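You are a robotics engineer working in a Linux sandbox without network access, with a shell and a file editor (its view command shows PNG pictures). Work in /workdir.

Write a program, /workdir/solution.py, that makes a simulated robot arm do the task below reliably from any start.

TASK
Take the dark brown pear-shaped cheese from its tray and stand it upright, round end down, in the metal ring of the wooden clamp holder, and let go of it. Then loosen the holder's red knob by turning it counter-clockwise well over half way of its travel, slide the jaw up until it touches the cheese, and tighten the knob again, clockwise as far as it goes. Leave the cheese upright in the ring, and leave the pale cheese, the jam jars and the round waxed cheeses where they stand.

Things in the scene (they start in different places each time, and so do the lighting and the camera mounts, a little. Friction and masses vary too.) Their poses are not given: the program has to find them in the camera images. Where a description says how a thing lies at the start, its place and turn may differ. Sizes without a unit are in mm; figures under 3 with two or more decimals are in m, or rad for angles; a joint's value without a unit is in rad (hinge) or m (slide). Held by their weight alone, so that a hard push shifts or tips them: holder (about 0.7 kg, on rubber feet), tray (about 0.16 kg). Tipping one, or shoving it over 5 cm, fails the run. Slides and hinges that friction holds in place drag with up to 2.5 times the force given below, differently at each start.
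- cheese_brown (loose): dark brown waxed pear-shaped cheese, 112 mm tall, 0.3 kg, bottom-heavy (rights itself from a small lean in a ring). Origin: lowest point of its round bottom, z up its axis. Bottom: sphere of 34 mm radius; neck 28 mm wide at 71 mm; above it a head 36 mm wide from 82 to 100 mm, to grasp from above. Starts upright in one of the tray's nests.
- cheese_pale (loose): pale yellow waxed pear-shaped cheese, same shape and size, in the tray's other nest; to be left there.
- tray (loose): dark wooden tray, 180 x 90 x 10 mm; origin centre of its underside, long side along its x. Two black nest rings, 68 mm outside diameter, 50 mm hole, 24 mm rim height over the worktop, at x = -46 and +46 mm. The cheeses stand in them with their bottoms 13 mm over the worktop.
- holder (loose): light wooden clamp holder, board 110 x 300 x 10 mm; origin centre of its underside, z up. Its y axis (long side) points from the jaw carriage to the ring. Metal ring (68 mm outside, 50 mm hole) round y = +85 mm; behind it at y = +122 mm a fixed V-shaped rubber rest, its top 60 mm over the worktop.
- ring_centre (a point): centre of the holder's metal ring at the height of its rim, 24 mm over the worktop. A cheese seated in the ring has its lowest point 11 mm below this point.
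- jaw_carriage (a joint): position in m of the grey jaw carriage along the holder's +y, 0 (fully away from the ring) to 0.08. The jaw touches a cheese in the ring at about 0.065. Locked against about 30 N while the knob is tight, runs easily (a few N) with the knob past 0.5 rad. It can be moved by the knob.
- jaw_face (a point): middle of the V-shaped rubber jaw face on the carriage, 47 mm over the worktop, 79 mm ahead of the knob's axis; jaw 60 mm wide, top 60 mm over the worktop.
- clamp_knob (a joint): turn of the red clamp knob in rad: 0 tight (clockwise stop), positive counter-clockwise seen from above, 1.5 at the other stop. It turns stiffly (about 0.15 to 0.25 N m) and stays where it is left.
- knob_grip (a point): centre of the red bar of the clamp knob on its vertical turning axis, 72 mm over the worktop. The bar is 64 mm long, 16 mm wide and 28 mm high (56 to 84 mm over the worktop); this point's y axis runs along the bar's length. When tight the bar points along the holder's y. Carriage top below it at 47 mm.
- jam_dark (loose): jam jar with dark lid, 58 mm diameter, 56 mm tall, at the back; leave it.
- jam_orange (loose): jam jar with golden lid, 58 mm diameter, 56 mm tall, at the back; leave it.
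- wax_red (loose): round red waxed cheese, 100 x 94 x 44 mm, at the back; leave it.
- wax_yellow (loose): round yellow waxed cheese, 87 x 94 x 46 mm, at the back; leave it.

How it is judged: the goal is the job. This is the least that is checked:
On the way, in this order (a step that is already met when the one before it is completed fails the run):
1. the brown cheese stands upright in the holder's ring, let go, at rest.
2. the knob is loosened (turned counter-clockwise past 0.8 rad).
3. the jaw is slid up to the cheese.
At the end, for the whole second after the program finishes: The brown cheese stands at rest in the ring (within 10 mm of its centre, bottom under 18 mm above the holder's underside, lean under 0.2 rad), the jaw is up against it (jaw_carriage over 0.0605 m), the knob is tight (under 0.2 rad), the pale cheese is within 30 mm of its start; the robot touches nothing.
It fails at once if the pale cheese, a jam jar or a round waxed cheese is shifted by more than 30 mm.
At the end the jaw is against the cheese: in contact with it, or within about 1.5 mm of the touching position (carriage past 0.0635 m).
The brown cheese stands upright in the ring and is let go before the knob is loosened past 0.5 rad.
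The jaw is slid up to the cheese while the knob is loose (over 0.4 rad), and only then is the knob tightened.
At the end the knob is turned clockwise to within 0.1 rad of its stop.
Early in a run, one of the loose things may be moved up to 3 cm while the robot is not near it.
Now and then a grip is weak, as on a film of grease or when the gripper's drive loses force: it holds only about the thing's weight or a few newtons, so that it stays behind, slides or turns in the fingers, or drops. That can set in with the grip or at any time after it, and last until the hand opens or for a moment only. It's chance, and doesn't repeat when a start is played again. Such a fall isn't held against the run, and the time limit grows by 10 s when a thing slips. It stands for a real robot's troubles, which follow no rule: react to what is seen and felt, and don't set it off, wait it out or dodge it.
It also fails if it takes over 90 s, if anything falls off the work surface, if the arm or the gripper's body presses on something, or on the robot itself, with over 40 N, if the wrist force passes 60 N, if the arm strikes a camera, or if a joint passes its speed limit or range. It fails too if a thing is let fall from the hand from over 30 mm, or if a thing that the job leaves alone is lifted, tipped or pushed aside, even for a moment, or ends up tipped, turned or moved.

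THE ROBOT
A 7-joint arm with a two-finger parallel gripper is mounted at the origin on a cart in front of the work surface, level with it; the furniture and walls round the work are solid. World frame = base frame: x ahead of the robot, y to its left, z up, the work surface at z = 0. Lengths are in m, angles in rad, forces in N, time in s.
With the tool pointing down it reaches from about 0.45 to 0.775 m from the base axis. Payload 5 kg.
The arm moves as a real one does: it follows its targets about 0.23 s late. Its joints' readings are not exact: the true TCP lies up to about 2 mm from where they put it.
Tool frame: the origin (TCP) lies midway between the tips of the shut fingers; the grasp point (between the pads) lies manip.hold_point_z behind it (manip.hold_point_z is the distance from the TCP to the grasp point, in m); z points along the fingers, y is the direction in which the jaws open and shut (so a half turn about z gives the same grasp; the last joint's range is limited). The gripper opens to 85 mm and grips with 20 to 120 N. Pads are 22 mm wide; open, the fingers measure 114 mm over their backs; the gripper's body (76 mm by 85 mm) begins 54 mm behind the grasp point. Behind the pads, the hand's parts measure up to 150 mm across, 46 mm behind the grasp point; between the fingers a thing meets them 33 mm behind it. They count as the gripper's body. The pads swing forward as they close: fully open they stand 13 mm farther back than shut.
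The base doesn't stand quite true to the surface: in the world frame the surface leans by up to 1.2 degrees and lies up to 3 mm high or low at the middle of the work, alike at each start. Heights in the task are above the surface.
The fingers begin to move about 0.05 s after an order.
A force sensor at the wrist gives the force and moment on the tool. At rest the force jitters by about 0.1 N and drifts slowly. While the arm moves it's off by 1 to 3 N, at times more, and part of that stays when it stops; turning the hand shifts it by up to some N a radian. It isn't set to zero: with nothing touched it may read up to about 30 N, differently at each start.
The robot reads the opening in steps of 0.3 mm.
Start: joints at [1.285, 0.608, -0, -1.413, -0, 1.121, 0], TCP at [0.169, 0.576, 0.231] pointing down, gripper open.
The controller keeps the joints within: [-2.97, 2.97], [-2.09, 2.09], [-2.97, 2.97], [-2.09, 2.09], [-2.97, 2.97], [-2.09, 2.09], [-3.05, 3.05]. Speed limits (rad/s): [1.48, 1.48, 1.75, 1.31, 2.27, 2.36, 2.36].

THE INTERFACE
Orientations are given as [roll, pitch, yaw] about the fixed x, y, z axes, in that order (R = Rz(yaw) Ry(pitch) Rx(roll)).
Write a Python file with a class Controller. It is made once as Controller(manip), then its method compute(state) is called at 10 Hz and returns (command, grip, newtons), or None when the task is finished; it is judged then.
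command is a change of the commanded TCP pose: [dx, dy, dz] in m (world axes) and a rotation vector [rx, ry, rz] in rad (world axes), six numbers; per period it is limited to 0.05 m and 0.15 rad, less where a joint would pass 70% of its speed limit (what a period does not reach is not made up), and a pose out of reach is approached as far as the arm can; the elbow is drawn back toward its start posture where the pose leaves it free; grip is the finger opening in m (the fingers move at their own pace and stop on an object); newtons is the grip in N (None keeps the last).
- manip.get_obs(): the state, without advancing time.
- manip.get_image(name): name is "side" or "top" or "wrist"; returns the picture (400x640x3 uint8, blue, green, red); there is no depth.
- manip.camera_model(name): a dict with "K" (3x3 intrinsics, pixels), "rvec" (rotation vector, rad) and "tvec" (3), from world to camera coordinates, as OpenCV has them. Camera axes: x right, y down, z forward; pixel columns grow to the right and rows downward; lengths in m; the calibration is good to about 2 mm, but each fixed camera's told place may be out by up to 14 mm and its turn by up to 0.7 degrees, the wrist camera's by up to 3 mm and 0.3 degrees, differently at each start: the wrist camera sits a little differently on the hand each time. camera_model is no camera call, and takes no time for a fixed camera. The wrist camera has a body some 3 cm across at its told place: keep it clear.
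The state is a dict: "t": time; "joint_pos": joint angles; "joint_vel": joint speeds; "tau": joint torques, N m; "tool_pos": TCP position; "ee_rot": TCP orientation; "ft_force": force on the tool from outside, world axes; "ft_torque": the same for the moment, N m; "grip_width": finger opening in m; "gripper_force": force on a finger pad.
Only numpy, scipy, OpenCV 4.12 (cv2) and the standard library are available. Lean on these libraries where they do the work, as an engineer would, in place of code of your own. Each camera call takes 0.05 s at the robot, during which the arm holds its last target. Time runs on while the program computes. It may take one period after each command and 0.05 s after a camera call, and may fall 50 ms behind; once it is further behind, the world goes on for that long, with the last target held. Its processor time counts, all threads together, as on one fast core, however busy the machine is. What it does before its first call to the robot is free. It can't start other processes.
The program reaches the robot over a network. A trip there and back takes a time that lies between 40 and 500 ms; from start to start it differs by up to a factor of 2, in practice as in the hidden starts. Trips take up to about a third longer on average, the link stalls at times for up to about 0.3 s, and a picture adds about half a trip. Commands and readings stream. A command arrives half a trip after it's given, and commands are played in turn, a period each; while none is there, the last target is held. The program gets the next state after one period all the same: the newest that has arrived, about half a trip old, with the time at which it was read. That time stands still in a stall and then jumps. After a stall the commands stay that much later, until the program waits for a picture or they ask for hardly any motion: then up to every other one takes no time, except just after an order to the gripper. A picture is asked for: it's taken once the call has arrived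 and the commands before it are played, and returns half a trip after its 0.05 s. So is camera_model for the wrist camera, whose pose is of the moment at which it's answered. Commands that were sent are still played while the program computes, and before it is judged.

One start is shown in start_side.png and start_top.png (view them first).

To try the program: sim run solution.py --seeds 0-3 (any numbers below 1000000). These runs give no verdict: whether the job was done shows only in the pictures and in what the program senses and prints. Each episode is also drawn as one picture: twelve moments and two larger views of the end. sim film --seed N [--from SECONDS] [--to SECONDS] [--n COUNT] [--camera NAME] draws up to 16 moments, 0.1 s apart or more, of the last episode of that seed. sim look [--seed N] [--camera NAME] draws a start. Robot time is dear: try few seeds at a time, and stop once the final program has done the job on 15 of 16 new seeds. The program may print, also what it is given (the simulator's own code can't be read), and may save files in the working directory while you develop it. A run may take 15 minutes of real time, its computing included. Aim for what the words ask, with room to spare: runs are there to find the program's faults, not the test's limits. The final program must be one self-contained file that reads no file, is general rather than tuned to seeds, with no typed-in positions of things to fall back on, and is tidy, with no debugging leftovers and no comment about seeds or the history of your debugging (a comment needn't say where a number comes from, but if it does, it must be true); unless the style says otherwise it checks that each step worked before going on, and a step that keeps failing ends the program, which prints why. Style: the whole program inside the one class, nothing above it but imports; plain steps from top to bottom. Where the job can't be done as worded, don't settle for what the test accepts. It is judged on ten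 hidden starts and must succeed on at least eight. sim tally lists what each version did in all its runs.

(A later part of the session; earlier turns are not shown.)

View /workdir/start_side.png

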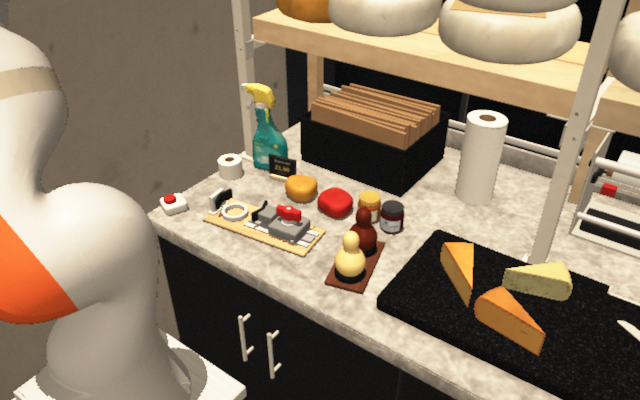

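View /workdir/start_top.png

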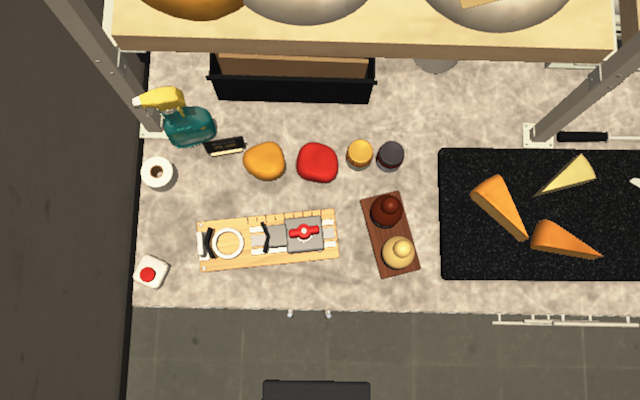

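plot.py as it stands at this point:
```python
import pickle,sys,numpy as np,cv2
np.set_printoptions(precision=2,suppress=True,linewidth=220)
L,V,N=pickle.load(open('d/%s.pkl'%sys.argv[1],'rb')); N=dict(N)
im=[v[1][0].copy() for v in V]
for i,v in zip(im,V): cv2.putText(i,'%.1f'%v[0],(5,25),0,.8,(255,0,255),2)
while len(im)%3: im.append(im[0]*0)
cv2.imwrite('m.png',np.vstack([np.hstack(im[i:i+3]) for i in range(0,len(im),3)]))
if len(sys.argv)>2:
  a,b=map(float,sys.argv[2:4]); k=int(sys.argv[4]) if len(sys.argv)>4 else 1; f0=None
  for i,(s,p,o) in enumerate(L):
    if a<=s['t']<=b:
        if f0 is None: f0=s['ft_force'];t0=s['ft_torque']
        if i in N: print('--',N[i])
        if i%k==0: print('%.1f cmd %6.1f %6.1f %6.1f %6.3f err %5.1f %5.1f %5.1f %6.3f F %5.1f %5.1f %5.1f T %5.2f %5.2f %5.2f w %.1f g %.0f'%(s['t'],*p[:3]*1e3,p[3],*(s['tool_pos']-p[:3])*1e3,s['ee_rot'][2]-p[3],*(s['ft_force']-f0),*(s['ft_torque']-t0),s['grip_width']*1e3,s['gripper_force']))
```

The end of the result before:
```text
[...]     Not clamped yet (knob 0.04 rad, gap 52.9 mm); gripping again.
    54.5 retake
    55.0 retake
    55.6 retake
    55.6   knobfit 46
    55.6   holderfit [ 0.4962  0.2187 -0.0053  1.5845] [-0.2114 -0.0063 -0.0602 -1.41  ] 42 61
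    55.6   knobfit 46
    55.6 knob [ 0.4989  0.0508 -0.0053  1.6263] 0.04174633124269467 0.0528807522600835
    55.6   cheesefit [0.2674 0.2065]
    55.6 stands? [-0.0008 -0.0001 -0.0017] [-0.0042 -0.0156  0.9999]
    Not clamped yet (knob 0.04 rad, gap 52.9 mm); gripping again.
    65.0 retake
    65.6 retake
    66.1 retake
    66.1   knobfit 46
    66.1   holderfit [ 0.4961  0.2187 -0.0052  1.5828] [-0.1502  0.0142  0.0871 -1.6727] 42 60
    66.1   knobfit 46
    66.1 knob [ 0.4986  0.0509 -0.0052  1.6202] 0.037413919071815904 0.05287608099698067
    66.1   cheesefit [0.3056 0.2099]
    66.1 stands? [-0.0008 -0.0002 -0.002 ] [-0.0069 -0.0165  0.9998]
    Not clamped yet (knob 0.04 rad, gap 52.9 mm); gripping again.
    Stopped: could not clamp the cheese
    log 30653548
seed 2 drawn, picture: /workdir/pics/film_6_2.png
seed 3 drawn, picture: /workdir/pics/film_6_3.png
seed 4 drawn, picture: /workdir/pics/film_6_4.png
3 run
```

```bash
cd /workdir; python3 plot.py 30653548 27.5 32 1; python3 plot.py 64265090 10 21 2;  python3 plot.py 64265090 29 51 3
```

View /workdir/m.png

```text
27.5 cmd  499.8   50.9   53.0 -1.520 err  -0.0  -0.0   0.9 -0.000 F   0.0   0.0   0.0 T  0.00  0.00  0.00 w 45.0 g 0
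27.6 cmd  499.8   50.9   53.0 -1.520 err  -0.0  -0.0   0.4 -0.000 F   0.0  -0.2  -0.1 T  0.00  0.01  0.01 w 45.0 g 0
27.7 cmd  499.8   50.9   53.0 -1.520 err  -0.0  -0.0   0.2 -0.000 F   0.2   0.1   0.0 T -0.00  0.01  0.00 w 45.0 g 0
27.8 cmd  499.8   50.9   53.0 -1.520 err  -0.0  -0.0   0.1 -0.000 F   0.1  -0.1   0.2 T -0.00  0.01  0.01 w 45.0 g 0
27.9 cmd  499.8   50.9   53.0 -1.520 err  -0.0  -0.0   0.0 -0.000 F   0.1   0.1   0.0 T -0.01  0.00  0.00 w 45.0 g 0
28.0 cmd  499.8   50.9   53.0 -1.520 err  -0.0  -0.0   0.0 -0.000 F   0.2   0.1   0.1 T  0.00  0.00  0.00 w 45.0 g 0
28.1 cmd  499.8   50.9   53.0 -1.520 err  -0.0  -0.0   0.0 -0.000 F   0.1   0.1   0.1 T -0.00  0.01  0.01 w 45.0 g 0
28.2 cmd  499.8   50.9   53.0 -1.520 err  -0.0  -0.0   0.0 -0.000 F   0.2   0.0  -0.0 T -0.01  0.01  0.01 w 45.0 g 0
28.3 cmd  499.8   50.9   53.0 -1.520 err  -0.0  -0.0  -0.0 -0.000 F   0.1  -0.1  -0.1 T -0.01  0.01  0.01 w 45.0 g 0
28.4 cmd  499.8   50.9   53.0 -1.520 err  -0.0  -0.0   0.0 -0.000 F   0.2   0.0   0.0 T -0.00  0.01  0.01 w 45.0 g 0
28.5 cmd  499.8   50.9   53.0 -1.520 err  -0.0   0.0  -0.0  0.000 F   0.1   0.1   0.1 T -0.01  0.00  0.01 w 45.0 g 0
28.6 cmd  499.8   50.9   53.0 -1.520 err   0.0  -0.0   0.0 -0.000 F   0.0  -0.1   0.0 T  0.00  0.00  0.01 w 45.0 g 0
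28.7 cmd  499.8   50.9   53.0 -1.520 err   0.0  -0.0  -0.0 -0.000 F   0.0  -0.1   0.0 T -0.00  0.00  0.01 w 45.0 g 0
28.8 cmd  499.8   50.9   53.0 -1.520 err  -0.0  -0.0  -0.0 -0.000 F   0.2   0.0  -0.1 T -0.01  0.00  0.00 w 45.0 g 0
28.9 cmd  499.8   50.9   53.0 -1.520 err   0.0  -0.0   0.0 -0.000 F   0.1   0.0   0.1 T -0.00  0.01  0.01 w 45.0 g 0
29.0 cmd  499.8   50.9   53.0 -1.520 err  -0.0  -0.0  -0.0 -0.000 F   0.3  -0.0  -0.0 T -0.01  0.01  0.01 w 45.0 g 0
29.1 cmd  499.8   50.9   53.0 -1.520 err  -0.0  -0.0  -0.0 -0.000 F   0.1  -0.0  -0.0 T -0.00  0.01 -0.00 w 45.0 g 0
29.2 cmd  499.8   50.9   53.0 -1.520 err  -0.0  -0.0  -0.0 -0.000 F   0.0  -0.1   0.1 T -0.01  0.02  0.01 w 45.0 g 0
29.3 cmd  499.8   50.9   53.0 -1.520 err   0.0  -0.0  -0.0 -0.000 F   0.2  -0.2  -0.0 T -0.01  0.00  0.00 w 35.4 g 0
29.4 cmd  499.8   50.9   53.0 -1.520 err   0.3   0.0   0.1 -0.000 F  -1.0  -0.3  16.7 T -0.09  0.21  0.00 w 21.5 g 69
29.5 cmd  499.8   50.9   53.0 -1.520 err   0.3   0.0   0.3 -0.000 F  -0.7  -0.4  11.0 T -0.05  0.13 -0.00 w 21.0 g 68
29.6 cmd  499.8   50.9   53.0 -1.520 err   0.3   0.0   0.3 -0.000 F  -0.8  -0.2  11.0 T -0.06  0.13 -0.00 w 21.0 g 68
29.7 cmd  499.8   50.9   53.0 -1.520 err   0.3   0.0   0.3 -0.000 F  -0.7  -0.4  11.1 T -0.06  0.14 -0.01 w 21.0 g 68
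29.8 cmd  499.8   50.9   53.0 -1.520 err   0.3   0.0   0.3 -0.000 F  -0.7  -0.2  11.1 T -0.07  0.13  0.00 w 21.0 g 68
29.9 cmd  499.8   50.9   53.0 -1.520 err   0.1   0.0   0.1 -0.000 F  -0.0  -0.0  -0.1 T -0.01  0.02  0.01 w 30.6 g 0
30.0 cmd  499.8   50.9   57.6 -1.520 err   0.0   0.0  -4.6 -0.000 F   0.0  -0.0   0.1 T -0.01  0.01  0.01 w 44.4 g 0
30.1 cmd  499.8   50.9   70.3 -1.520 err   0.0  -0.0 -17.3 -0.000 F   0.0  -0.1  -0.0 T -0.00  0.01  0.00 w 45.0 g 0
30.2 cmd  499.8   50.9   88.8 -1.520 err  -0.0  -0.0 -35.8 -0.000 F   0.1  -0.0  -0.1 T -0.00  0.01  0.01 w 45.0 g 0
30.3 cmd  499.8   50.9  109.3 -1.520 err  -0.0  -0.0 -55.9 -0.000 F   0.1   0.3  -0.6 T -0.00  0.01  0.00 w 45.0 g 0
30.4 cmd  499.8   50.9  127.7 -1.520 err  -0.1  -0.0 -71.8 -0.000 F   0.0   0.3  -1.9 T -0.00  0.01  0.01 w 45.0 g 0
30.5 cmd  499.8   50.9  140.5 -1.520 err  -0.1  -0.0 -77.1 -0.000 F   0.2  -0.3  -0.8 T -0.00  0.01  0.00 w 45.0 g 0
30.6 cmd  499.8   50.9  145.0 -1.520 err   0.1   0.1 -68.9  0.000 F   0.5   0.1  -0.3 T -0.00  0.01  0.00 w 45.0 g 0
30.7 cmd  499.8   51.6  145.5 -1.509 err   0.4  -0.5 -52.7 -0.010 F  -0.4   0.2   0.4 T -0.01  0.00  0.01 w 45.0 g 0
30.8 cmd  499.7   53.5  146.9 -1.478 err   0.6  -2.4 -36.6 -0.041 F   0.3  -0.3   1.5 T -0.00  0.00  0.00 w 45.0 g 0
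30.9 cmd  499.7   56.5  149.2 -1.428 err   0.7  -5.5 -23.7 -0.092 F  -0.4  -0.0   1.1 T -0.00  0.01  0.01 w 45.0 g 0
31.0 cmd  499.6   60.7  152.4 -1.359 err   0.6  -9.7 -16.6 -0.159 F  -0.4  -0.0   0.4 T -0.01  0.01  0.00 w 45.0 g 0
31.1 cmd  499.5   65.9  156.3 -1.274 err   0.6 -14.5 -15.0 -0.238 F   0.3  -0.1   0.2 T -0.02  0.00  0.00 w 45.0 g 0
31.2 cmd  499.3   72.0  160.9 -1.175 err   0.6 -19.5 -16.4 -0.319 F   0.4  -0.4   0.1 T -0.02  0.01  0.00 w 45.0 g 0
31.3 cmd  499.2   78.7  166.0 -1.065 err   0.6 -24.1 -18.9 -0.395 F  -0.1  -0.6   0.2 T -0.01  0.00 -0.01 w 45.0 g 0
31.4 cmd  499.0   85.9  171.4 -0.946 err   0.7 -28.2 -21.6 -0.462 F  -0.1  -0.4  -0.7 T -0.01  0.00 -0.01 w 45.0 g 0
31.5 cmd  498.8   93.5  177.1 -0.823 err   0.7 -31.5 -24.0 -0.516 F  -0.3   0.1   0.5 T -0.01  0.00 -0.02 w 45.0 g 0
31.6 cmd  498.6  101.2  182.9 -0.697 err   0.8 -34.0 -25.8 -0.558 F  -0.6  -0.2   0.0 T  0.00  0.00 -0.03 w 45.0 g 0
31.7 cmd  498.5  108.7  188.6 -0.573 err   0.8 -35.6 -27.0 -0.584 F  -1.2   0.4   0.7 T  0.01  0.00 -0.05 w 45.0 g 0
31.8 cmd  498.3  116.0  194.1 -0.455 err   0.9 -36.2 -27.5 -0.594 F  -1.1   0.3  -0.2 T  0.01  0.01 -0.07 w 45.0 g 0
31.9 cmd  498.1  122.7  199.2 -0.344 err   0.9 -35.8 -27.2 -0.588 F  -0.9   0.2  -1.2 T  0.03  0.01 -0.10 w 45.0 g 0
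10.1 cmd  566.2 -196.9  131.6  0.000 err   0.2   1.3  25.9  0.000 F  -0.2   0.1   0.3 T  0.01 -0.00 -0.00 w 72.9 g 0
10.3 cmd  566.2 -196.9  116.7  0.000 err   0.2   0.7  32.1  0.000 F  -0.5  -0.8   0.1 T  0.01  0.00  0.00 w 70.0 g 0
10.5 cmd  566.2 -196.9   95.6  0.000 err   0.0   0.2  42.1 -0.000 F  -0.4  -0.1  -0.2 T  0.01 -0.00 -0.00 w 70.0 g 0
10.7 cmd  566.2 -196.9   80.7  0.000 err   0.1  -0.0  47.1 -0.000 F   0.6  -0.1  -0.3 T  0.01 -0.00  0.00 w 70.0 g 0
10.9 cmd  566.2 -196.9   78.6  0.000 err   0.1  -0.1  32.7  0.000 F  -0.3  -0.2   0.5 T  0.00 -0.00  0.00 w 70.0 g 0
11.1 cmd  566.2 -196.9   78.6  0.000 err   0.1  -0.0  14.9  0.000 F   0.3   0.1  -0.8 T  0.00  0.00  0.00 w 70.0 g 0
11.3 cmd  566.2 -196.9   78.6  0.000 err  -0.0   0.0   3.4  0.000 F  -0.3  -0.2  -0.8 T  0.00  0.00  0.00 w 70.0 g 0
11.5 cmd  566.2 -196.9   78.6  0.000 err  -0.0   0.0   0.6  0.000 F  -0.1  -0.1  -0.3 T  0.01  0.00  0.00 w 70.0 g 0
11.7 cmd  566.2 -196.9   78.6  0.000 err  -0.0  -0.0   0.1  0.000 F  -0.2  -0.0  -0.2 T  0.00  0.01  0.01 w 70.0 g 0
11.9 cmd  566.2 -196.9   78.6  0.000 err   0.0  -0.0   0.0  0.000 F  -0.1  -0.1  -0.1 T  0.01  0.01  0.01 w 70.0 g 0
12.1 cmd  566.2 -196.9   78.6  0.000 err   0.0  -0.0   0.0  0.000 F  -0.1  -0.1  -0.1 T  0.01 -0.00  0.01 w 70.0 g 0
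12.3 cmd  566.2 -196.9   78.6  0.000 err   0.0  -0.0   0.0  0.000 F  -0.1  -0.2  -0.2 T  0.01  0.00  0.01 w 40.7 g 0
12.5 cmd  566.2 -196.9   78.6  0.000 err   0.1  -0.0   0.1  0.000 F  -0.2  -0.1   2.6 T  0.01  0.01  0.02 w 34.3 g 39
12.7 cmd  566.2 -196.9   81.4  0.000 err   0.1  -0.0  -2.7  0.000 F  -0.1  -0.2   2.6 T  0.01  0.01  0.02 w 34.3 g 39
12.9 cmd  566.2 -196.9   85.9  0.000 err   0.1  -0.0  -7.1  0.000 F  -0.2  -0.2   2.5 T  0.01  0.01  0.02 w 34.3 g 39
13.1 cmd  566.2 -196.9   86.6  0.000 err  -0.1   0.0  -7.3 -0.000 F  -0.2  -0.4  -3.7 T -0.01 -0.01 -0.00 w 34.3 g 40
13.3 cmd  566.2 -196.9   86.6  0.000 err  -0.1   0.0  -4.1  0.000 F  -0.2  -0.2  -3.5 T  0.02  0.00  0.00 w 34.3 g 40
13.5 cmd  566.2 -196.9   86.6  0.000 err  -0.1   0.0  -1.1  0.000 F   0.1  -0.2  -4.0 T  0.01 -0.00  0.00 w 34.3 g 40
-- lifted
13.7 cmd  566.2 -196.9   98.0  0.000 err  -0.1   0.0 -11.7  0.000 F   0.0   0.0  -3.9 T  0.02 -0.00  0.00 w 34.3 g 40
13.9 cmd  566.2 -196.9  125.5  0.000 err  -0.1   0.0 -39.0  0.000 F   0.1   0.0  -4.0 T  0.02 -0.00  0.00 w 34.3 g 40
14.1 cmd  566.2 -196.9  152.9  0.000 err  -0.2   0.1 -63.3  0.000 F  -0.8   0.3  -4.6 T  0.02  0.00  0.00 w 34.3 g 40
14.3 cmd  566.2 -196.9  164.3  0.000 err  -0.1   0.0 -58.6  0.000 F   0.2   0.0  -4.6 T  0.01  0.00  0.00 w 34.3 g 40
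14.5 cmd  566.5 -189.4  164.3  0.000 err  -0.2  -7.5 -33.8  0.000 F  -0.3   0.3  -3.5 T  0.02 -0.00  0.01 w 34.3 g 40
14.7 cmd  567.5 -167.5  164.3  0.000 err  -1.1 -29.4 -11.3  0.000 F  -0.7  -0.0  -2.6 T  0.01  0.00  0.01 w 34.3 g 40
14.9 cmd  569.0 -132.7  164.3  0.000 err  -2.7 -62.5  -2.3 -0.000 F  -0.3  -1.2  -3.8 T -0.03  0.01  0.00 w 34.3 g 40
15.1 cmd  571.0  -87.3  164.3  0.000 err  -4.3 -96.0  -0.5 -0.000 F   0.4  -0.9  -3.3 T -0.05  0.01  0.00 w 34.3 g 40
15.3 cmd  573.3  -34.4  164.3  0.000 err  -5.3 -124.3  -0.2 -0.000 F  -0.3  -0.8  -3.8 T -0.05 -0.00  0.00 w 34.3 g 40
15.5 cmd  575.8   22.4  164.3  0.000 err  -5.9 -146.1  -0.1 -0.000 F   0.9  -0.8  -3.9 T -0.03  0.01  0.00 w 34.3 g 40
15.7 cmd  578.3   79.1  164.3  0.000 err  -6.0 -154.6  -0.1 -0.000 F   0.7  -1.0  -3.7 T -0.02 -0.00  0.00 w 34.3 g 40
15.9 cmd  579.2  131.7  157.9  0.000 err  -4.4 -154.0   6.2 -0.000 F   0.2  -1.3  -4.3 T -0.00 -0.00  0.00 w 34.3 g 40
16.1 cmd  580.0  176.8  152.3  0.000 err  -2.6 -142.9  11.9  0.000 F  -0.7  -0.5  -4.6 T  0.01  0.00  0.00 w 34.3 g 40
16.3 cmd  580.5  211.4  147.9  0.000 err  -1.3 -124.5  14.1  0.000 F   0.2  -0.7  -3.5 T  0.03 -0.00 -0.00 w 34.3 g 40
16.5 cmd  580.9  233.1  145.2  0.000 err  -0.7 -93.4  11.4  0.000 F  -0.5  -0.7  -4.2 T  0.05  0.00  0.00 w 34.3 g 40
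16.7 cmd  581.0  240.6  144.3  0.000 err  -0.4 -58.3   7.1  0.000 F   0.1  -0.3  -3.4 T  0.06  0.00 -0.00 w 34.3 g 40
16.9 cmd  581.0  240.6  144.3  0.000 err  -0.2 -26.6   3.2  0.000 F  -0.2   1.8  -3.5 T  0.06  0.00  0.00 w 34.3 g 40
17.1 cmd  581.0  240.6  144.3  0.000 err  -0.1  -7.8   0.8  0.000 F   0.3   0.5  -4.1 T  0.07  0.01  0.01 w 34.3 g 40
17.3 cmd  581.0  240.6  144.3  0.000 err  -0.1  -1.5   0.0  0.000 F   0.3  -0.2  -3.9 T  0.02  0.00  0.00 w 34.3 g 40
-- in hand
18.0 cmd  582.6  246.1  144.3  0.000 err  -1.7  -5.6  -0.2  0.000 F   0.0  -0.2  -3.6 T  0.01  0.00  0.01 w 34.3 g 40
18.2 cmd  583.2  247.9  142.7  0.000 err  -2.3  -7.4   1.4  0.000 F   0.1  -0.1  -3.6 T  0.01  0.00  0.00 w 34.3 g 40
18.4 cmd  583.2  247.9  131.4  0.000 err  -1.8  -5.8  12.7 -0.000 F  -0.1  -0.3  -3.5 T -0.02  0.01  0.00 w 34.3 g 40
18.6 cmd  583.2  247.9  114.1  0.000 err  -0.6  -1.7  29.7  0.000 F   0.2   0.1  -3.5 T  0.03 -0.00 -0.00 w 34.3 g 40
18.8 cmd  583.2  247.9   98.9  0.000 err  -0.1  -0.3  40.3  0.000 F   0.2  -0.3  -3.1 T  0.01  0.00  0.00 w 34.3 g 40
19.0 cmd  583.2  247.9   92.9  0.000 err  -0.0  -0.1  34.5  0.000 F   0.1  -0.2  -3.2 T  0.00  0.00  0.01 w 34.3 g 40
19.2 cmd  583.5  249.3   90.5  0.000 err  -0.2  -1.6  21.1 -0.000 F  -1.3 -11.4  16.7 T -2.33  0.14 -0.01 w 34.3 g 42
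19.4 cmd  584.0  251.5   86.6  0.000 err  -0.9  -4.0  12.0 -0.000 F  -0.5  -5.5  -0.0 T -1.21  0.06 -0.00 w 34.3 g 41
19.6 cmd  584.1  251.8   85.9  0.000 err  -0.9  -4.1   7.5 -0.000 F  -0.2  -5.3  -0.2 T -1.18  0.06  0.01 w 34.3 g 40
19.8 cmd  584.1  251.8   85.9  0.000 err  -0.5  -2.4   3.6 -0.000 F  -0.2  -5.6  -0.1 T -1.18  0.16  0.00 w 34.3 g 40
20.0 cmd  584.1  251.8   85.9  0.000 err  -0.2  -1.0   0.8 -0.000 F  -1.0  -4.9  -0.1 T -1.16  0.20  0.00 w 34.3 g 40
20.2 cmd  584.1  251.8   85.6  0.000 err  -0.1  -0.6   0.4 -0.000 F  -1.0  -5.4   0.9 T -1.27  0.24  0.00 w 34.3 g 41
20.4 cmd  584.1  251.8   85.0  0.000 err  -0.1  -0.6   0.9 -0.000 F  -1.3  -6.1   2.1 T -1.38  0.27  0.00 w 34.3 g 41
20.6 cmd  584.1  251.8   84.4  0.000 err  -0.1  -0.5   1.4 -0.000 F  -1.2  -6.1   2.1 T -1.40  0.26  0.00 w 34.3 g 41
-- seated
20.8 cmd  584.1  251.8   84.4  0.000 err  -0.0  -0.5   1.1 -0.000 F  -1.3  -6.5   4.2 T -1.49  0.29 -0.00 w 34.3 g 41
29.2 cmd  544.9   91.5   58.4 -1.734 err   0.2  -0.0  63.7  0.000 F  -0.7  -0.0  -0.3 T  0.01  0.00 -0.00 w 45.0 g 0
29.5 cmd  544.9   91.5   56.1 -1.734 err   0.2  -0.0  27.4  0.000 F  -1.2  -0.4  -1.0 T  0.01 -0.00 -0.00 w 45.0 g 0
29.8 cmd  544.9   91.5   56.1 -1.734 err  -0.0  -0.0   4.1  0.000 F  -0.8   0.2  -1.3 T  0.01 -0.00  0.00 w 45.0 g 0
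30.1 cmd  544.9   91.5   56.1 -1.734 err  -0.0  -0.0   0.3  0.000 F  -0.5   0.3  -0.1 T  0.01  0.00 -0.00 w 45.0 g 0
30.4 cmd  544.9   91.5   56.1 -1.734 err  -0.0  -0.0   0.0  0.000 F  -0.7   0.2  -0.3 T  0.01  0.00  0.00 w 45.0 g 0
30.7 cmd  544.9   91.5   56.1 -1.734 err  -0.0  -0.0   0.0 -0.000 F  -0.7   0.3  -0.2 T  0.01 -0.00 -0.00 w 45.0 g 0
31.0 cmd  544.9   91.5   56.1 -1.734 err  -0.0  -0.0  -0.0  0.000 F  -0.6   0.2  -0.2 T  0.00  0.00  0.00 w 45.0 g 0
31.3 cmd  544.9   91.5   56.1 -1.734 err  -0.0  -0.0  -0.0  0.000 F  -0.6   0.2  -0.3 T  0.01 -0.00  0.00 w 45.0 g 0
31.6 cmd  544.9   91.5   56.1 -1.734 err   0.0  -0.0   0.0  0.000 F  -0.5   0.3  -0.2 T  0.01  0.00 -0.00 w 45.0 g 0
31.9 cmd  544.9   91.5   56.1 -1.734 err   0.1   0.0   0.2  0.000 F   6.2  -0.9  16.6 T -0.32 -0.90  0.04 w 15.7 g 17
32.2 cmd  544.9   91.5   56.1 -1.710 err   0.3   0.0   0.4 -0.024 F  -1.2  -0.7  15.0 T -0.11  0.44  0.09 w 14.9 g 73
32.5 cmd  544.9   91.5   56.1 -1.590 err   0.3   0.0   0.4 -0.143 F  -1.3  -0.7  14.9 T -0.10  0.45 -0.01 w 14.9 g 73
32.8 cmd  544.9   91.5   56.1 -1.389 err   0.4  -0.0   0.4 -0.304 F  -1.2  -0.5  14.5 T -0.13  0.31 -0.15 w 14.9 g 73
33.1 cmd  544.9   91.5   56.1 -1.144 err   0.4  -0.0   0.3 -0.415 F  -0.3  -1.0  12.1 T -0.17 -0.02 -0.16 w 14.9 g 72
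33.4 cmd  544.9   91.5   56.1 -0.899 err   0.4  -0.1   0.3 -0.455 F   1.8  -1.8   8.0 T -0.21 -0.44 -0.16 w 14.9 g 72
33.7 cmd  544.9   91.5   56.1 -0.698 err   0.5  -0.1   0.3 -0.419 F   2.8  -0.8   6.3 T -0.18 -0.79 -0.16 w 14.9 g 71
34.0 cmd  544.9   91.5   56.1 -0.578 err   0.5  -0.1   0.3 -0.295 F   3.0  -2.5   6.5 T -0.06 -0.97 -0.18 w 14.9 g 71
34.3 cmd  544.9   91.5   56.1 -0.554 err   0.6  -0.0   0.3 -0.131 F   3.4  -1.8   5.7 T  0.09 -1.03 -0.17 w 14.9 g 71
34.6 cmd  544.9   91.5   56.0 -0.554 err   0.6  -0.0   0.4 -0.026 F   3.2  -1.0   6.0 T  0.35 -1.02 -0.17 w 14.9 g 71
-- retake
34.9 cmd  544.9   91.5   56.0 -0.554 err   0.7   0.0   0.4 -0.002 F   3.2  -1.1   6.7 T  0.32 -1.07 -0.18 w 14.9 g 71
-- retake
-- loose
36.0 cmd  545.0   91.8   56.0 -0.554 err   0.6  -0.2   0.4 -0.000 F   2.7  -1.0   7.4 T  0.39 -0.98 -0.18 w 14.9 g 71
36.8 cmd  545.9   95.4   56.0 -0.554 err  -0.3  -3.7   0.4 -0.000 F   2.4  -0.0   7.8 T  0.58 -0.94 -0.17 w 14.9 g 71
37.1 cmd  547.6  102.7   56.0 -0.554 err  -1.8 -10.4   0.4 -0.000 F   1.8  -2.8   8.9 T  0.05 -0.83 -0.16 w 14.9 g 72
37.4 cmd  549.8  112.1   55.9 -0.554 err  -3.1 -15.7   0.4 -0.000 F   1.8  -2.7  11.1 T  0.03 -0.71 -0.16 w 14.9 g 72
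37.7 cmd  552.2  121.9   55.9 -0.554 err  -3.7 -18.2   0.5 -0.000 F   1.3  -3.0  13.2 T  0.01 -0.60 -0.18 w 14.9 g 72
38.0 cmd  554.1  130.1   56.0 -0.554 err  -3.3 -16.6   0.5 -0.000 F   0.6  -2.5  15.3 T  0.01 -0.51 -0.18 w 14.9 g 73
38.3 cmd  555.3  135.0   56.0 -0.554 err  -2.1 -12.1   0.6 -0.000 F   0.1  -2.6  17.6 T  0.02 -0.44 -0.18 w 14.9 g 73
38.6 cmd  555.5  136.0   56.0 -0.554 err  -0.5  -5.4   0.6 -0.000 F   0.3  -2.5  18.9 T  0.04 -0.41 -0.17 w 14.9 g 74
38.9 cmd  555.5  136.0   56.1 -0.554 err   0.5  -1.0   0.6 -0.000 F   0.1  -2.3  18.9 T  0.06 -0.43 -0.16 w 14.9 g 74
39.2 cmd  555.5  136.0   56.1 -0.554 err   0.7  -0.1   0.6 -0.000 F   0.3  -2.1  18.3 T  0.07 -0.46 -0.15 w 14.9 g 74
39.5 cmd  555.5  136.0   56.1 -0.554 err   0.8   0.0   0.6 -0.000 F   0.6  -2.1  17.4 T  0.08 -0.53 -0.15 w 14.9 g 73
39.8 cmd  555.5  136.0   56.1 -0.554 err   0.8   0.0   0.6 -0.000 F   0.8  -1.9  16.6 T  0.12 -0.61 -0.15 w 14.9 g 73
40.1 cmd  555.5  136.0   56.2 -0.554 err   0.8   0.0   0.6 -0.000 F   1.0  -1.9  16.0 T  0.14 -0.64 -0.15 w 14.9 g 73
40.4 cmd  555.7  136.7   56.2 -0.554 err   0.6  -0.7   0.5 -0.000 F   1.1  -1.8  15.3 T  0.16 -0.67 -0.16 w 14.9 g 73
40.7 cmd  555.9  137.5   56.2 -0.554 err   0.4  -1.3   0.5 -0.000 F   1.1  -2.3  15.3 T  0.07 -0.62 -0.16 w 14.9 g 73
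41.0 cmd  556.0  138.2   56.2 -0.554 err   0.4  -1.4   0.5 -0.000 F   0.9  -2.2  15.1 T  0.07 -0.61 -0.15 w 14.9 g 73
41.3 cmd  556.2  138.9   56.2 -0.554 err   0.4  -1.4   0.5 -0.000 F   1.0  -2.4  14.8 T  0.06 -0.62 -0.15 w 14.9 g 73
41.6 cmd  556.4  139.7   56.2 -0.554 err   0.4  -1.4   0.5 -0.000 F   1.1  -2.2  14.6 T  0.06 -0.63 -0.15 w 14.9 g 73
41.9 cmd  556.5  140.1   56.3 -0.554 err   0.4  -1.3   0.5 -0.000 F   0.4  -5.3  15.5 T -0.51 -0.52 -0.14 w 14.9 g 73
-- slid
42.6 cmd  556.5  140.1   56.3 -0.605 err   0.6  -0.7   0.5  0.050 F  -0.9 -10.6  17.1 T -1.65 -0.26 -0.13 w 14.9 g 73
42.9 cmd  556.5  140.1   56.3 -0.750 err   0.6  -0.7   0.5  0.189 F  -0.8 -10.5  16.7 T -1.67 -0.26  0.11 w 14.9 g 73
43.2 cmd  556.5  140.1   56.3 -0.964 err   0.5  -0.7   0.4  0.338 F  -0.5 -10.4  17.1 T -1.73 -0.27  0.12 w 14.9 g 73
43.5 cmd  556.5  140.1   56.4 -1.213 err   0.5  -0.7   0.4  0.435 F  -1.1 -10.4  16.9 T -1.83 -0.20  0.13 w 14.9 g 73
43.8 cmd  556.5  140.1   56.4 -1.454 err   0.4  -0.7   0.4  0.461 F  -1.5 -10.9  16.7 T -1.95 -0.04  0.13 w 14.9 g 74
44.1 cmd  556.5  140.1   56.4 -1.649 err   0.4  -0.7   0.4  0.403 F  -2.1 -10.3  17.4 T -2.03  0.25  0.15 w 14.9 g 74
44.4 cmd  556.5  140.1   56.4 -1.765 err   0.3  -0.7   0.4  0.285 F  -3.0 -10.1  21.5 T -2.09  0.75  0.22 w 14.9 g 75
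44.7 cmd  556.5  140.1   56.5 -1.787 err   0.3  -0.7   0.5  0.125 F  -4.6 -10.5  23.4 T -2.10  1.15  0.28 w 14.9 g 75
45.0 cmd  556.5  140.1   56.6 -1.787 err   0.3  -0.7   0.5  0.024 F  -4.9 -10.3  24.1 T -2.11  1.24  0.30 w 14.9 g 75
45.3 cmd  556.5  140.1   56.6 -1.787 err   0.3  -0.7   0.4  0.002 F  -4.7 -10.2  23.0 T -2.11  1.17  0.30 w 14.9 g 75
45.6 cmd  556.5  140.1   56.7 -1.787 err   0.2  -0.7   0.4 -0.000 F  -4.3 -10.3  21.8 T -2.13  1.09  0.30 w 14.9 g 75
45.9 cmd  556.5  140.1   56.7 -1.787 err   0.2  -0.7   0.4 -0.000 F  -3.8 -10.3  20.4 T -2.15  1.00  0.26 w 14.9 g 75
46.2 cmd  556.5  140.1   56.7 -1.787 err   0.2  -0.7   0.4 -0.000 F  -3.5 -10.4  19.1 T -2.16  0.94  0.24 w 14.9 g 74
46.5 cmd  556.5  140.1   56.8 -1.787 err   0.2  -0.7   0.4 -0.000 F  -3.3 -10.4  18.0 T -2.17  0.86  0.24 w 14.9 g 74
46.8 cmd  556.5  140.1   56.8 -1.792 err   0.2  -0.8   0.4  0.005 F  -3.0 -10.4  17.2 T -2.19  0.80  0.23 w 14.9 g 74
47.1 cmd  556.5  140.1   56.8 -1.800 err   0.2  -0.8   0.3  0.012 F  -2.9 -10.6  16.5 T -2.21  0.76  0.30 w 14.9 g 74
47.4 cmd  556.5  140.1   56.8 -1.807 err   0.2  -0.8   0.3  0.013 F  -2.9 -10.6  16.0 T -2.23  0.73  0.30 w 14.9 g 74
47.7 cmd  556.5  140.1   56.9 -1.815 err   0.2  -0.8   0.3  0.014 F  -2.7 -10.7  15.5 T -2.22  0.72  0.30 w 14.9 g 74
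48.0 cmd  556.5  140.1   56.9 -1.822 err   0.2  -0.8   0.3  0.014 F  -2.6 -10.7  15.2 T -2.24  0.71  0.30 w 14.9 g 74
-- tight
48.3 cmd  556.5  140.1   56.9 -1.825 err   0.2  -0.8   0.3  0.009 F  -2.5 -10.9  15.0 T -2.27  0.68  0.57 w 14.9 g 74
48.6 cmd  556.5  140.1   56.9 -1.825 err   0.1  -0.1   0.1  0.002 F  -0.9   0.7  -0.4 T  0.02  0.01 -0.01 w 29.3 g 0
48.9 cmd  556.5  140.1   92.3 -1.825 err  -0.0  -0.0 -35.5  0.000 F  -0.7   0.5  -0.2 T  0.01 -0.00 -0.00 w 45.0 g 0
49.2 cmd  556.5  140.1  143.6 -1.825 err  -0.1  -0.0 -82.0  0.000 F  -0.5  -0.2  -1.2 T  0.01 -0.01 -0.00 w 45.0 g 0
49.5 cmd  556.7  140.9  149.4 -1.791 err   0.1  -0.6 -48.7 -0.034 F  -1.0   1.2   0.3 T  0.01  0.00 -0.01 w 45.0 g 0
49.8 cmd  557.5  144.5  155.9 -1.620 err  -0.7  -4.2 -15.3 -0.203 F  -0.9  -0.0   0.5 T  0.01  0.00 -0.00 w 45.0 g 0
50.1 cmd  558.9  150.6  167.0 -1.332 err  -2.1  -9.2 -17.1 -0.430 F  -1.2   0.1  -0.4 T  0.01  0.01 -0.01 w 45.0 g 0
50.4 cmd  560.7  158.2  180.7 -0.975 err  -3.0 -12.8 -23.2 -0.601 F  -0.5  -0.1  -0.7 T  0.01 -0.00 -0.00 w 45.0 g 0
50.7 cmd  562.5  166.1  194.8 -0.607 err  -3.4 -14.3 -26.0 -0.673 F   0.2   0.2  -0.4 T  0.01 -0.01  0.00 w 45.0 g 0
51.0 cmd  564.1  172.8  207.0 -0.290 err  -3.2 -13.4 -24.4 -0.633 F  -0.3   0.7  -0.7 T  0.01 -0.01 -0.01 w 45.0 g 0
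```

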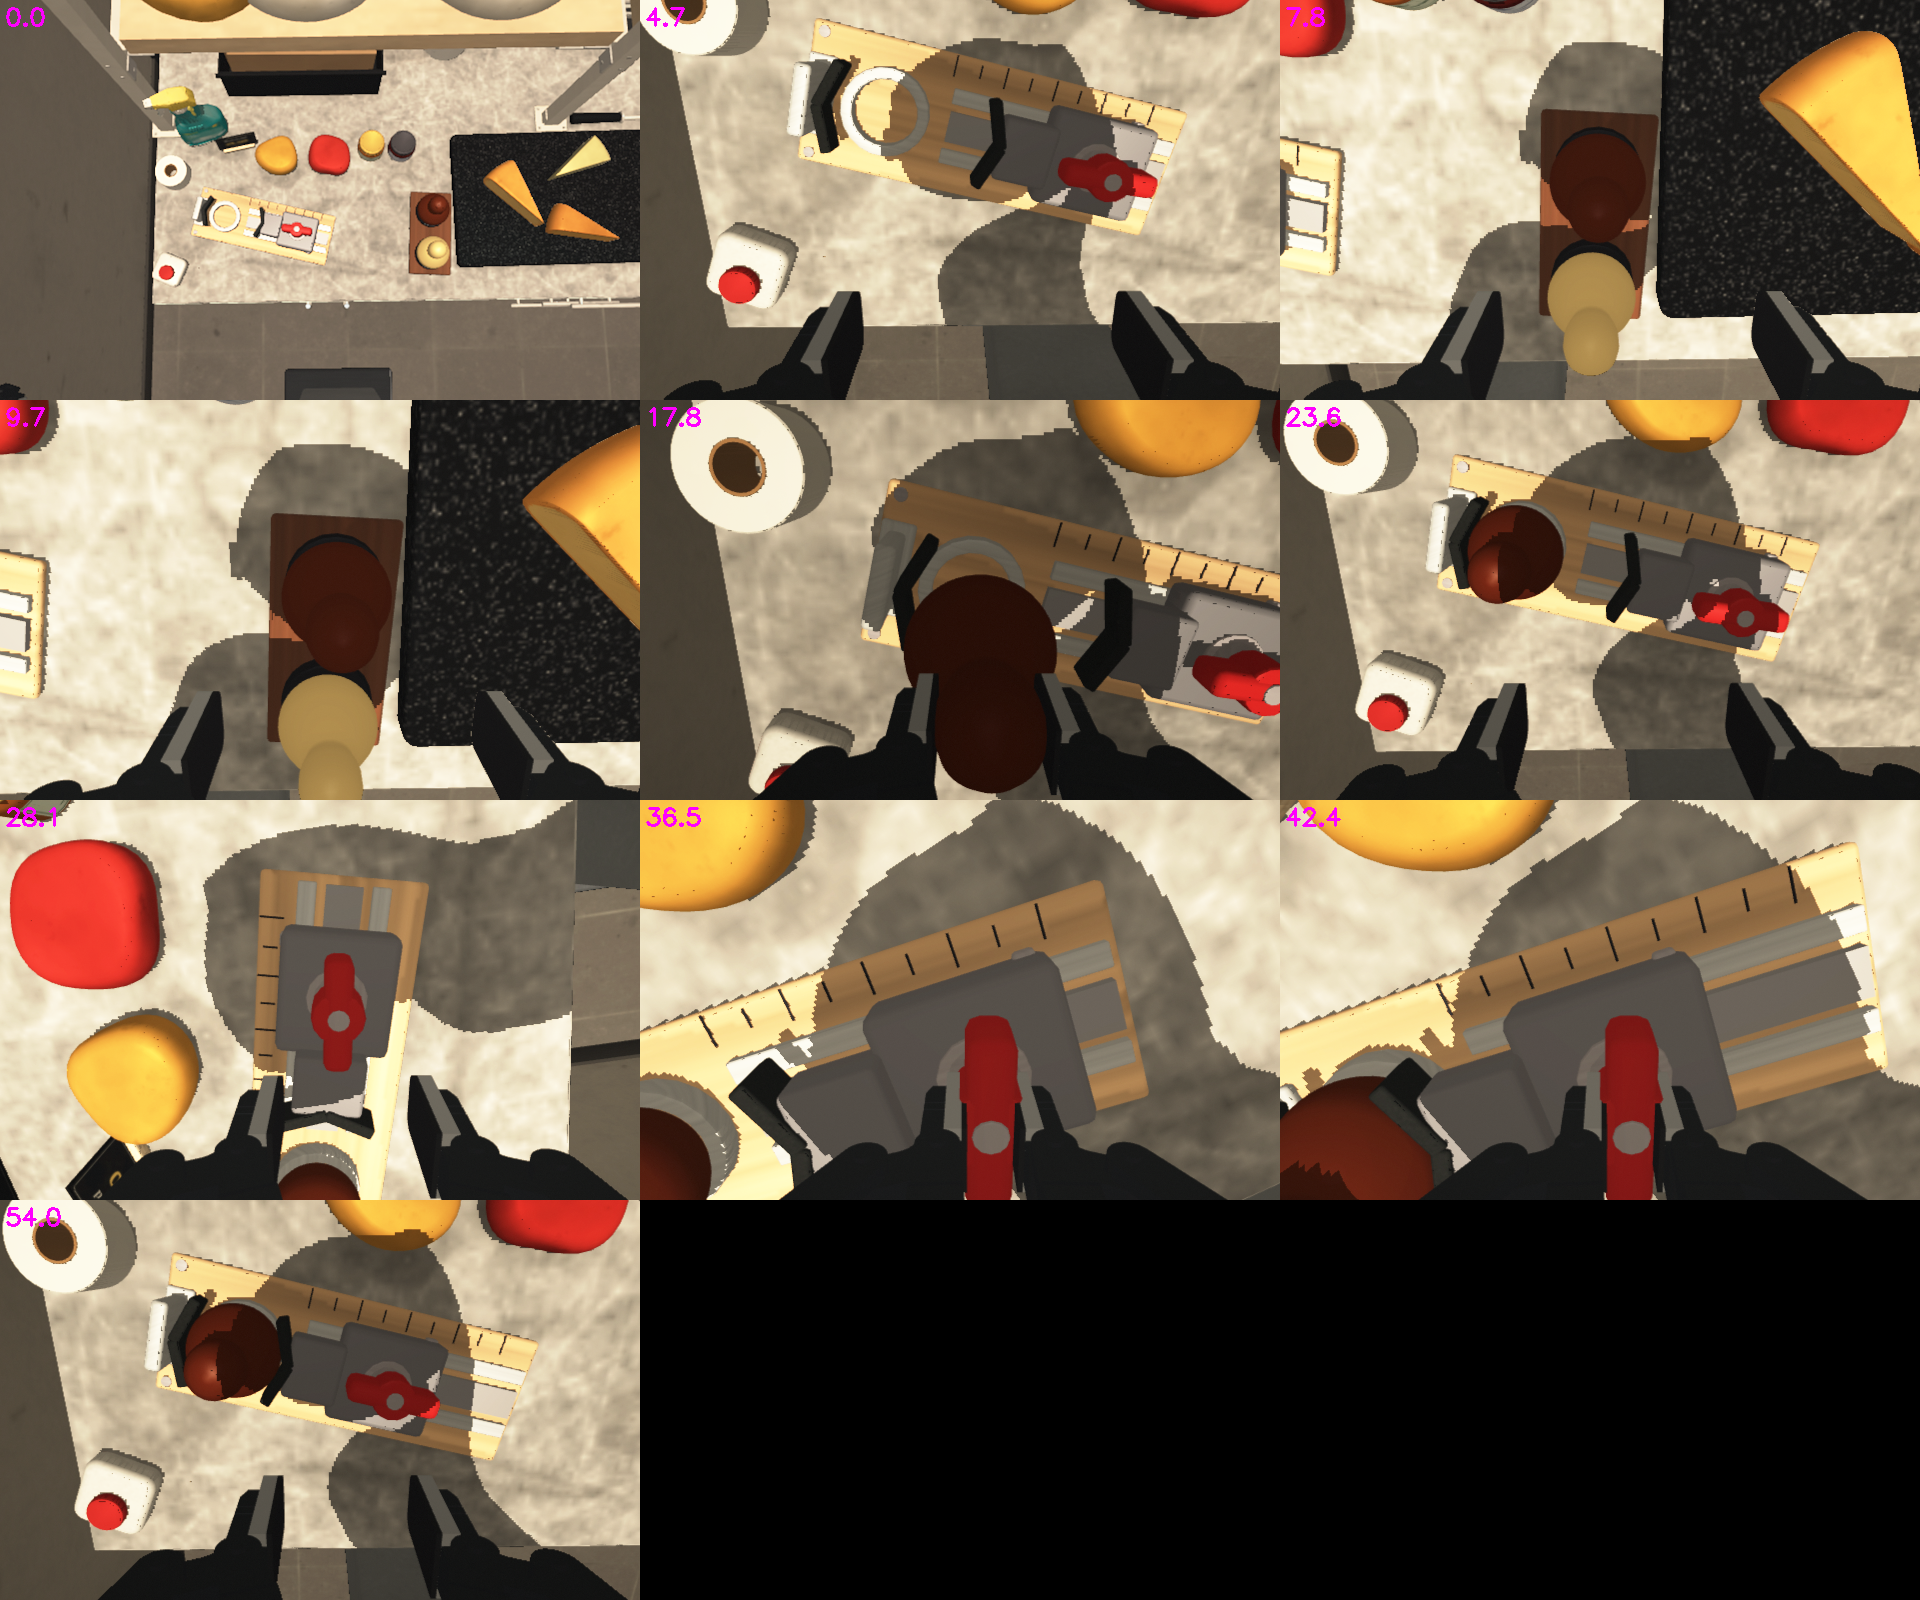

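```bash
cd /workdir; cat > v5.py <<'E'
import pickle,cv2,numpy as np,sys
from src import *
np.set_printoptions(precision=4,suppress=True,linewidth=200)
c=Controller(None); c.note=print; out=[]
for f,h in (('64265090',[ 0.582,0.2445,-0.002,1.3331]),('50997088',[0.5283,0.2219,-0.0038,1.3666]),('30653548',[0.4973,0.2182,-0.0066,1.5875])):
    L,V,N=pickle.load(open(f'd/{f}.pkl','rb')); a=V[4][1]
    v=c.make_view(*a); c.holder=np.array(h); o=a[0].copy(); w=cv2.applyColorMap(np.uint8(np.nan_to_num(v['wood'])*420),cv2.COLORMAP_TURBO)
    for q in c.project(v,c.place_walls(v,c.holder_walls(),c.holder)[0]):
        for x in (o,w): cv2.circle(x,tuple(int(round(x)) for x in q),1,(255,0,255),-1)
    p,m=c.fit_walls(v,v['wood'],c.holder_walls(),c.holder,1e-5); print((p-c.holder)*1e3,m.sum(),np.sum(c.holder_walls()[m,2:4]**2,0))
    c.track_holder(v,.036); out.append(np.vstack([o,w]))
cv2.imwrite('m.png',np.hstack(out))
print([ (round(s['t'],1),np.abs(s['joint_vel']).max().round(3),(np.linalg.norm(s['tool_pos']-p[:3])*1e3).round(1)) for s,p,o in L[25:45]])
E
python3 v5.py
```

View /workdir/m.png

```text
[-0.0527 -1.1665 -0.01    0.8579] 80 [20.4932 59.5068]
  holderfit [ 0.5842  0.2524 -0.002   1.3337] [ 2.1752  7.9349 -0.01    0.6355] 7 49
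[-0.0449 -0.6892 -0.01    0.2152] 81 [21.1845 59.8155]
  holderfit [ 0.5283  0.2212 -0.0038  1.3668] [-0.0446 -0.6885 -0.01    0.2088] 21 60
[ 0.3492 -0.6511 -0.01    0.2659] 74 [18.1913 55.8087]
  holderfit [ 0.4975  0.2176 -0.0066  1.5902] [ 0.1548 -0.6286 -0.01    2.6825] 17 56
[(3.2, np.float64(0.033), np.float64(0.0)), (3.3, np.float64(0.013), np.float64(0.0)), (3.7, np.float64(0.024), np.float64(0.0)), (3.8, np.float64(0.012), np.float64(4.7)), (4.3, np.float64(0.015), np.float64(18.3)), (4.4, np.float64(0.007), np.float64(40.1)), (4.5, np.float64(0.044), np.float64(68.0)), (4.6, np.float64(0.126), np.float64(98.3)), (4.7, np.float64(0.25), np.float64(125.8)), (4.8, np.float64(0.379), np.float64(146.4)), (4.9, np.float64(0.507), np.float64(157.7)), (5.0, np.float64(0.603), np.float64(158.6)), (5.1, np.float64(0.653), np.float64(148.9)), (5.2, np.float64(0.65), np.float64(129.1)), (5.3, np.float64(0.621), np.float64(100.6)), (5.4, np.float64(0.552), np.float64(69.7)), (5.5, np.float64(0.449), np.float64(43.4)), (5.6, np.float64(0.324), np.float64(23.4)), (5.7, np.float64(0.201), np.float64(11.0)), (5.8, np.float64(0.119), np.float64(4.7))]
```

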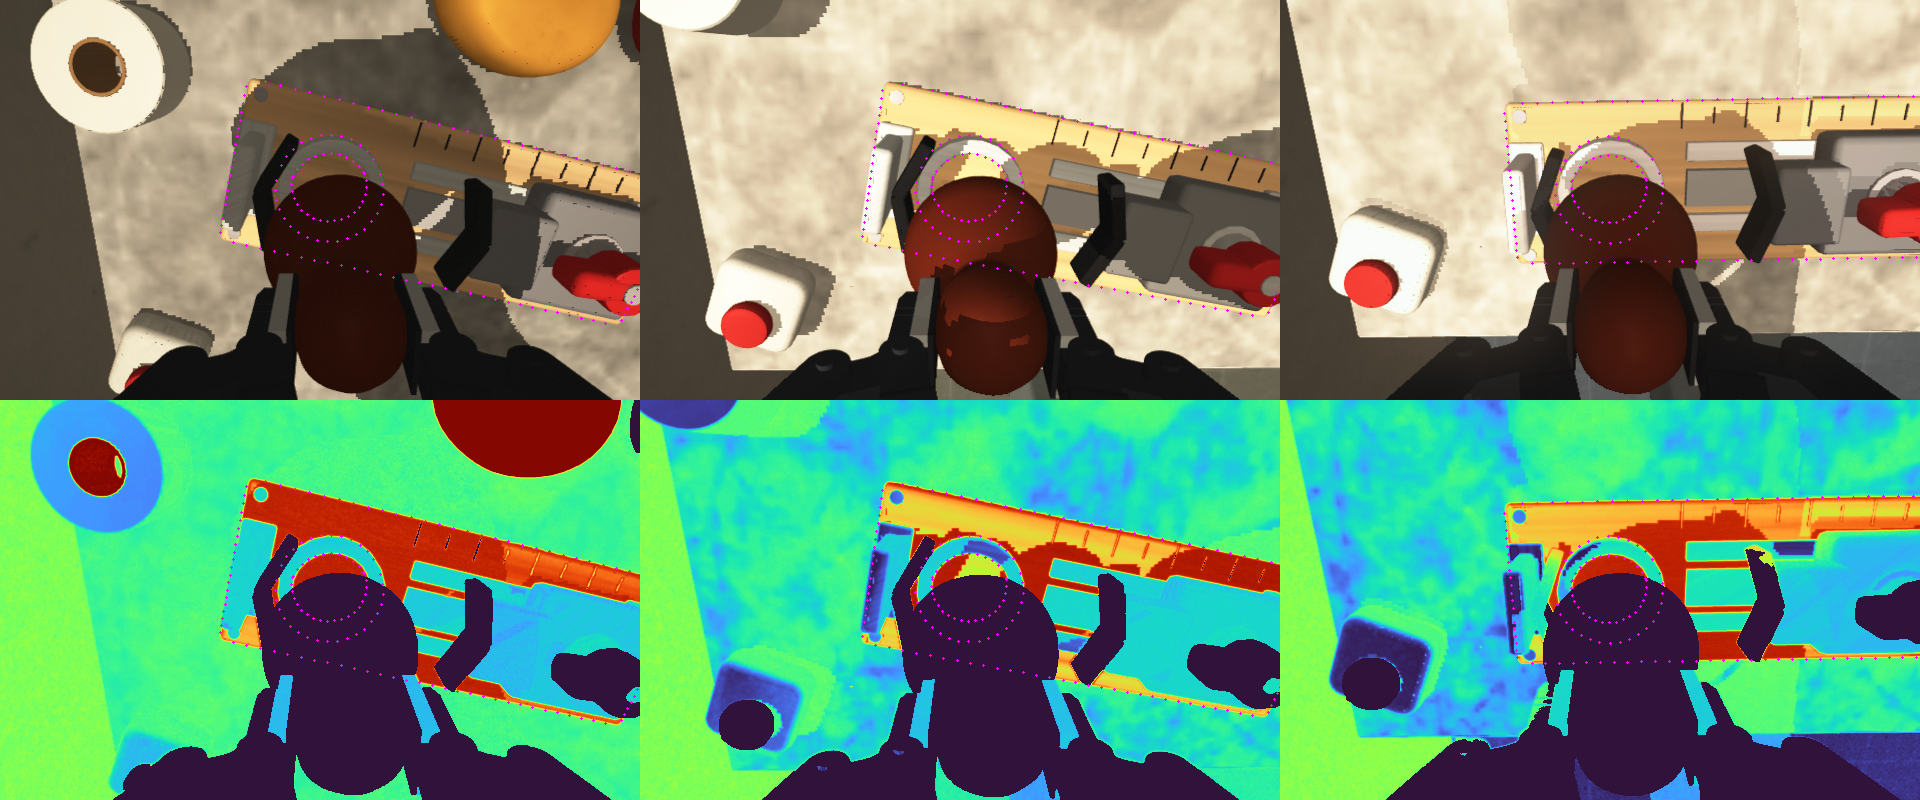

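```bash
cd /workdir; python3 - <<'E'
import pickle,cv2,numpy as np
from src import *
c=Controller(None)
for f,h in (('64265090',[ 0.582,0.2445,-0.002,1.3331]),('30653548',[0.4973,0.2182,-0.0066,1.5875])):
    L,V,N=pickle.load(open(f'd/{f}.pkl','rb')); v=c.make_view(*V[1][1]); h=np.array(h); u=c.along(h[3]); n=c.along(h[3]+np.pi/2)
    for y in np.arange(-.03,.031,.004):
        xs=np.arange(-.036,-.06,-.0005); p=c.sample(v,v['wood'],(h[:3]+[0,0,.012]+xs[:,None]*u+y*n)[None])[0]
        d=p[:-4]-p[4:]; print(round(y,3),xs[2+np.argmax(d)].round(4),d.max().round(2),end=' | ')
    print()
E
```

```text
-0.03 -0.049 0.15 | -0.026 -0.049 0.32 | -0.022 -0.0485 0.32 | -0.018 -0.049 0.21 | -0.014 -0.05 0.01 | -0.01 -0.05 0.31 | -0.006 -0.05 0.31 | -0.002 -0.05 0.3 | 0.002 -0.05 0.31 | 0.006 -0.05 0.32 | 0.01 -0.05 0.32 | 0.014 -0.05 0.02 | 0.018 -0.049 0.08 | 0.022 -0.0485 0.3 | 0.026 -0.049 0.3 | 0.03 -0.049 0.3 | 
-0.03 -0.049 0.12 | -0.026 -0.0485 0.37 | -0.022 -0.0485 0.34 | -0.018 -0.049 0.19 | -0.014 -0.0575 0.0 | -0.01 -0.049 0.2 | -0.006 -0.0495 0.19 | -0.002 -0.0495 0.23 | 0.002 -0.0495 0.24 | 0.006 -0.0495 0.29 | 0.01 -0.0495 0.29 | 0.014 -0.049 0.02 | 0.018 -0.049 0.08 | 0.022 -0.048 0.28 | 0.026 -0.048 0.28 | 0.03 -0.0485 0.25 |
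```

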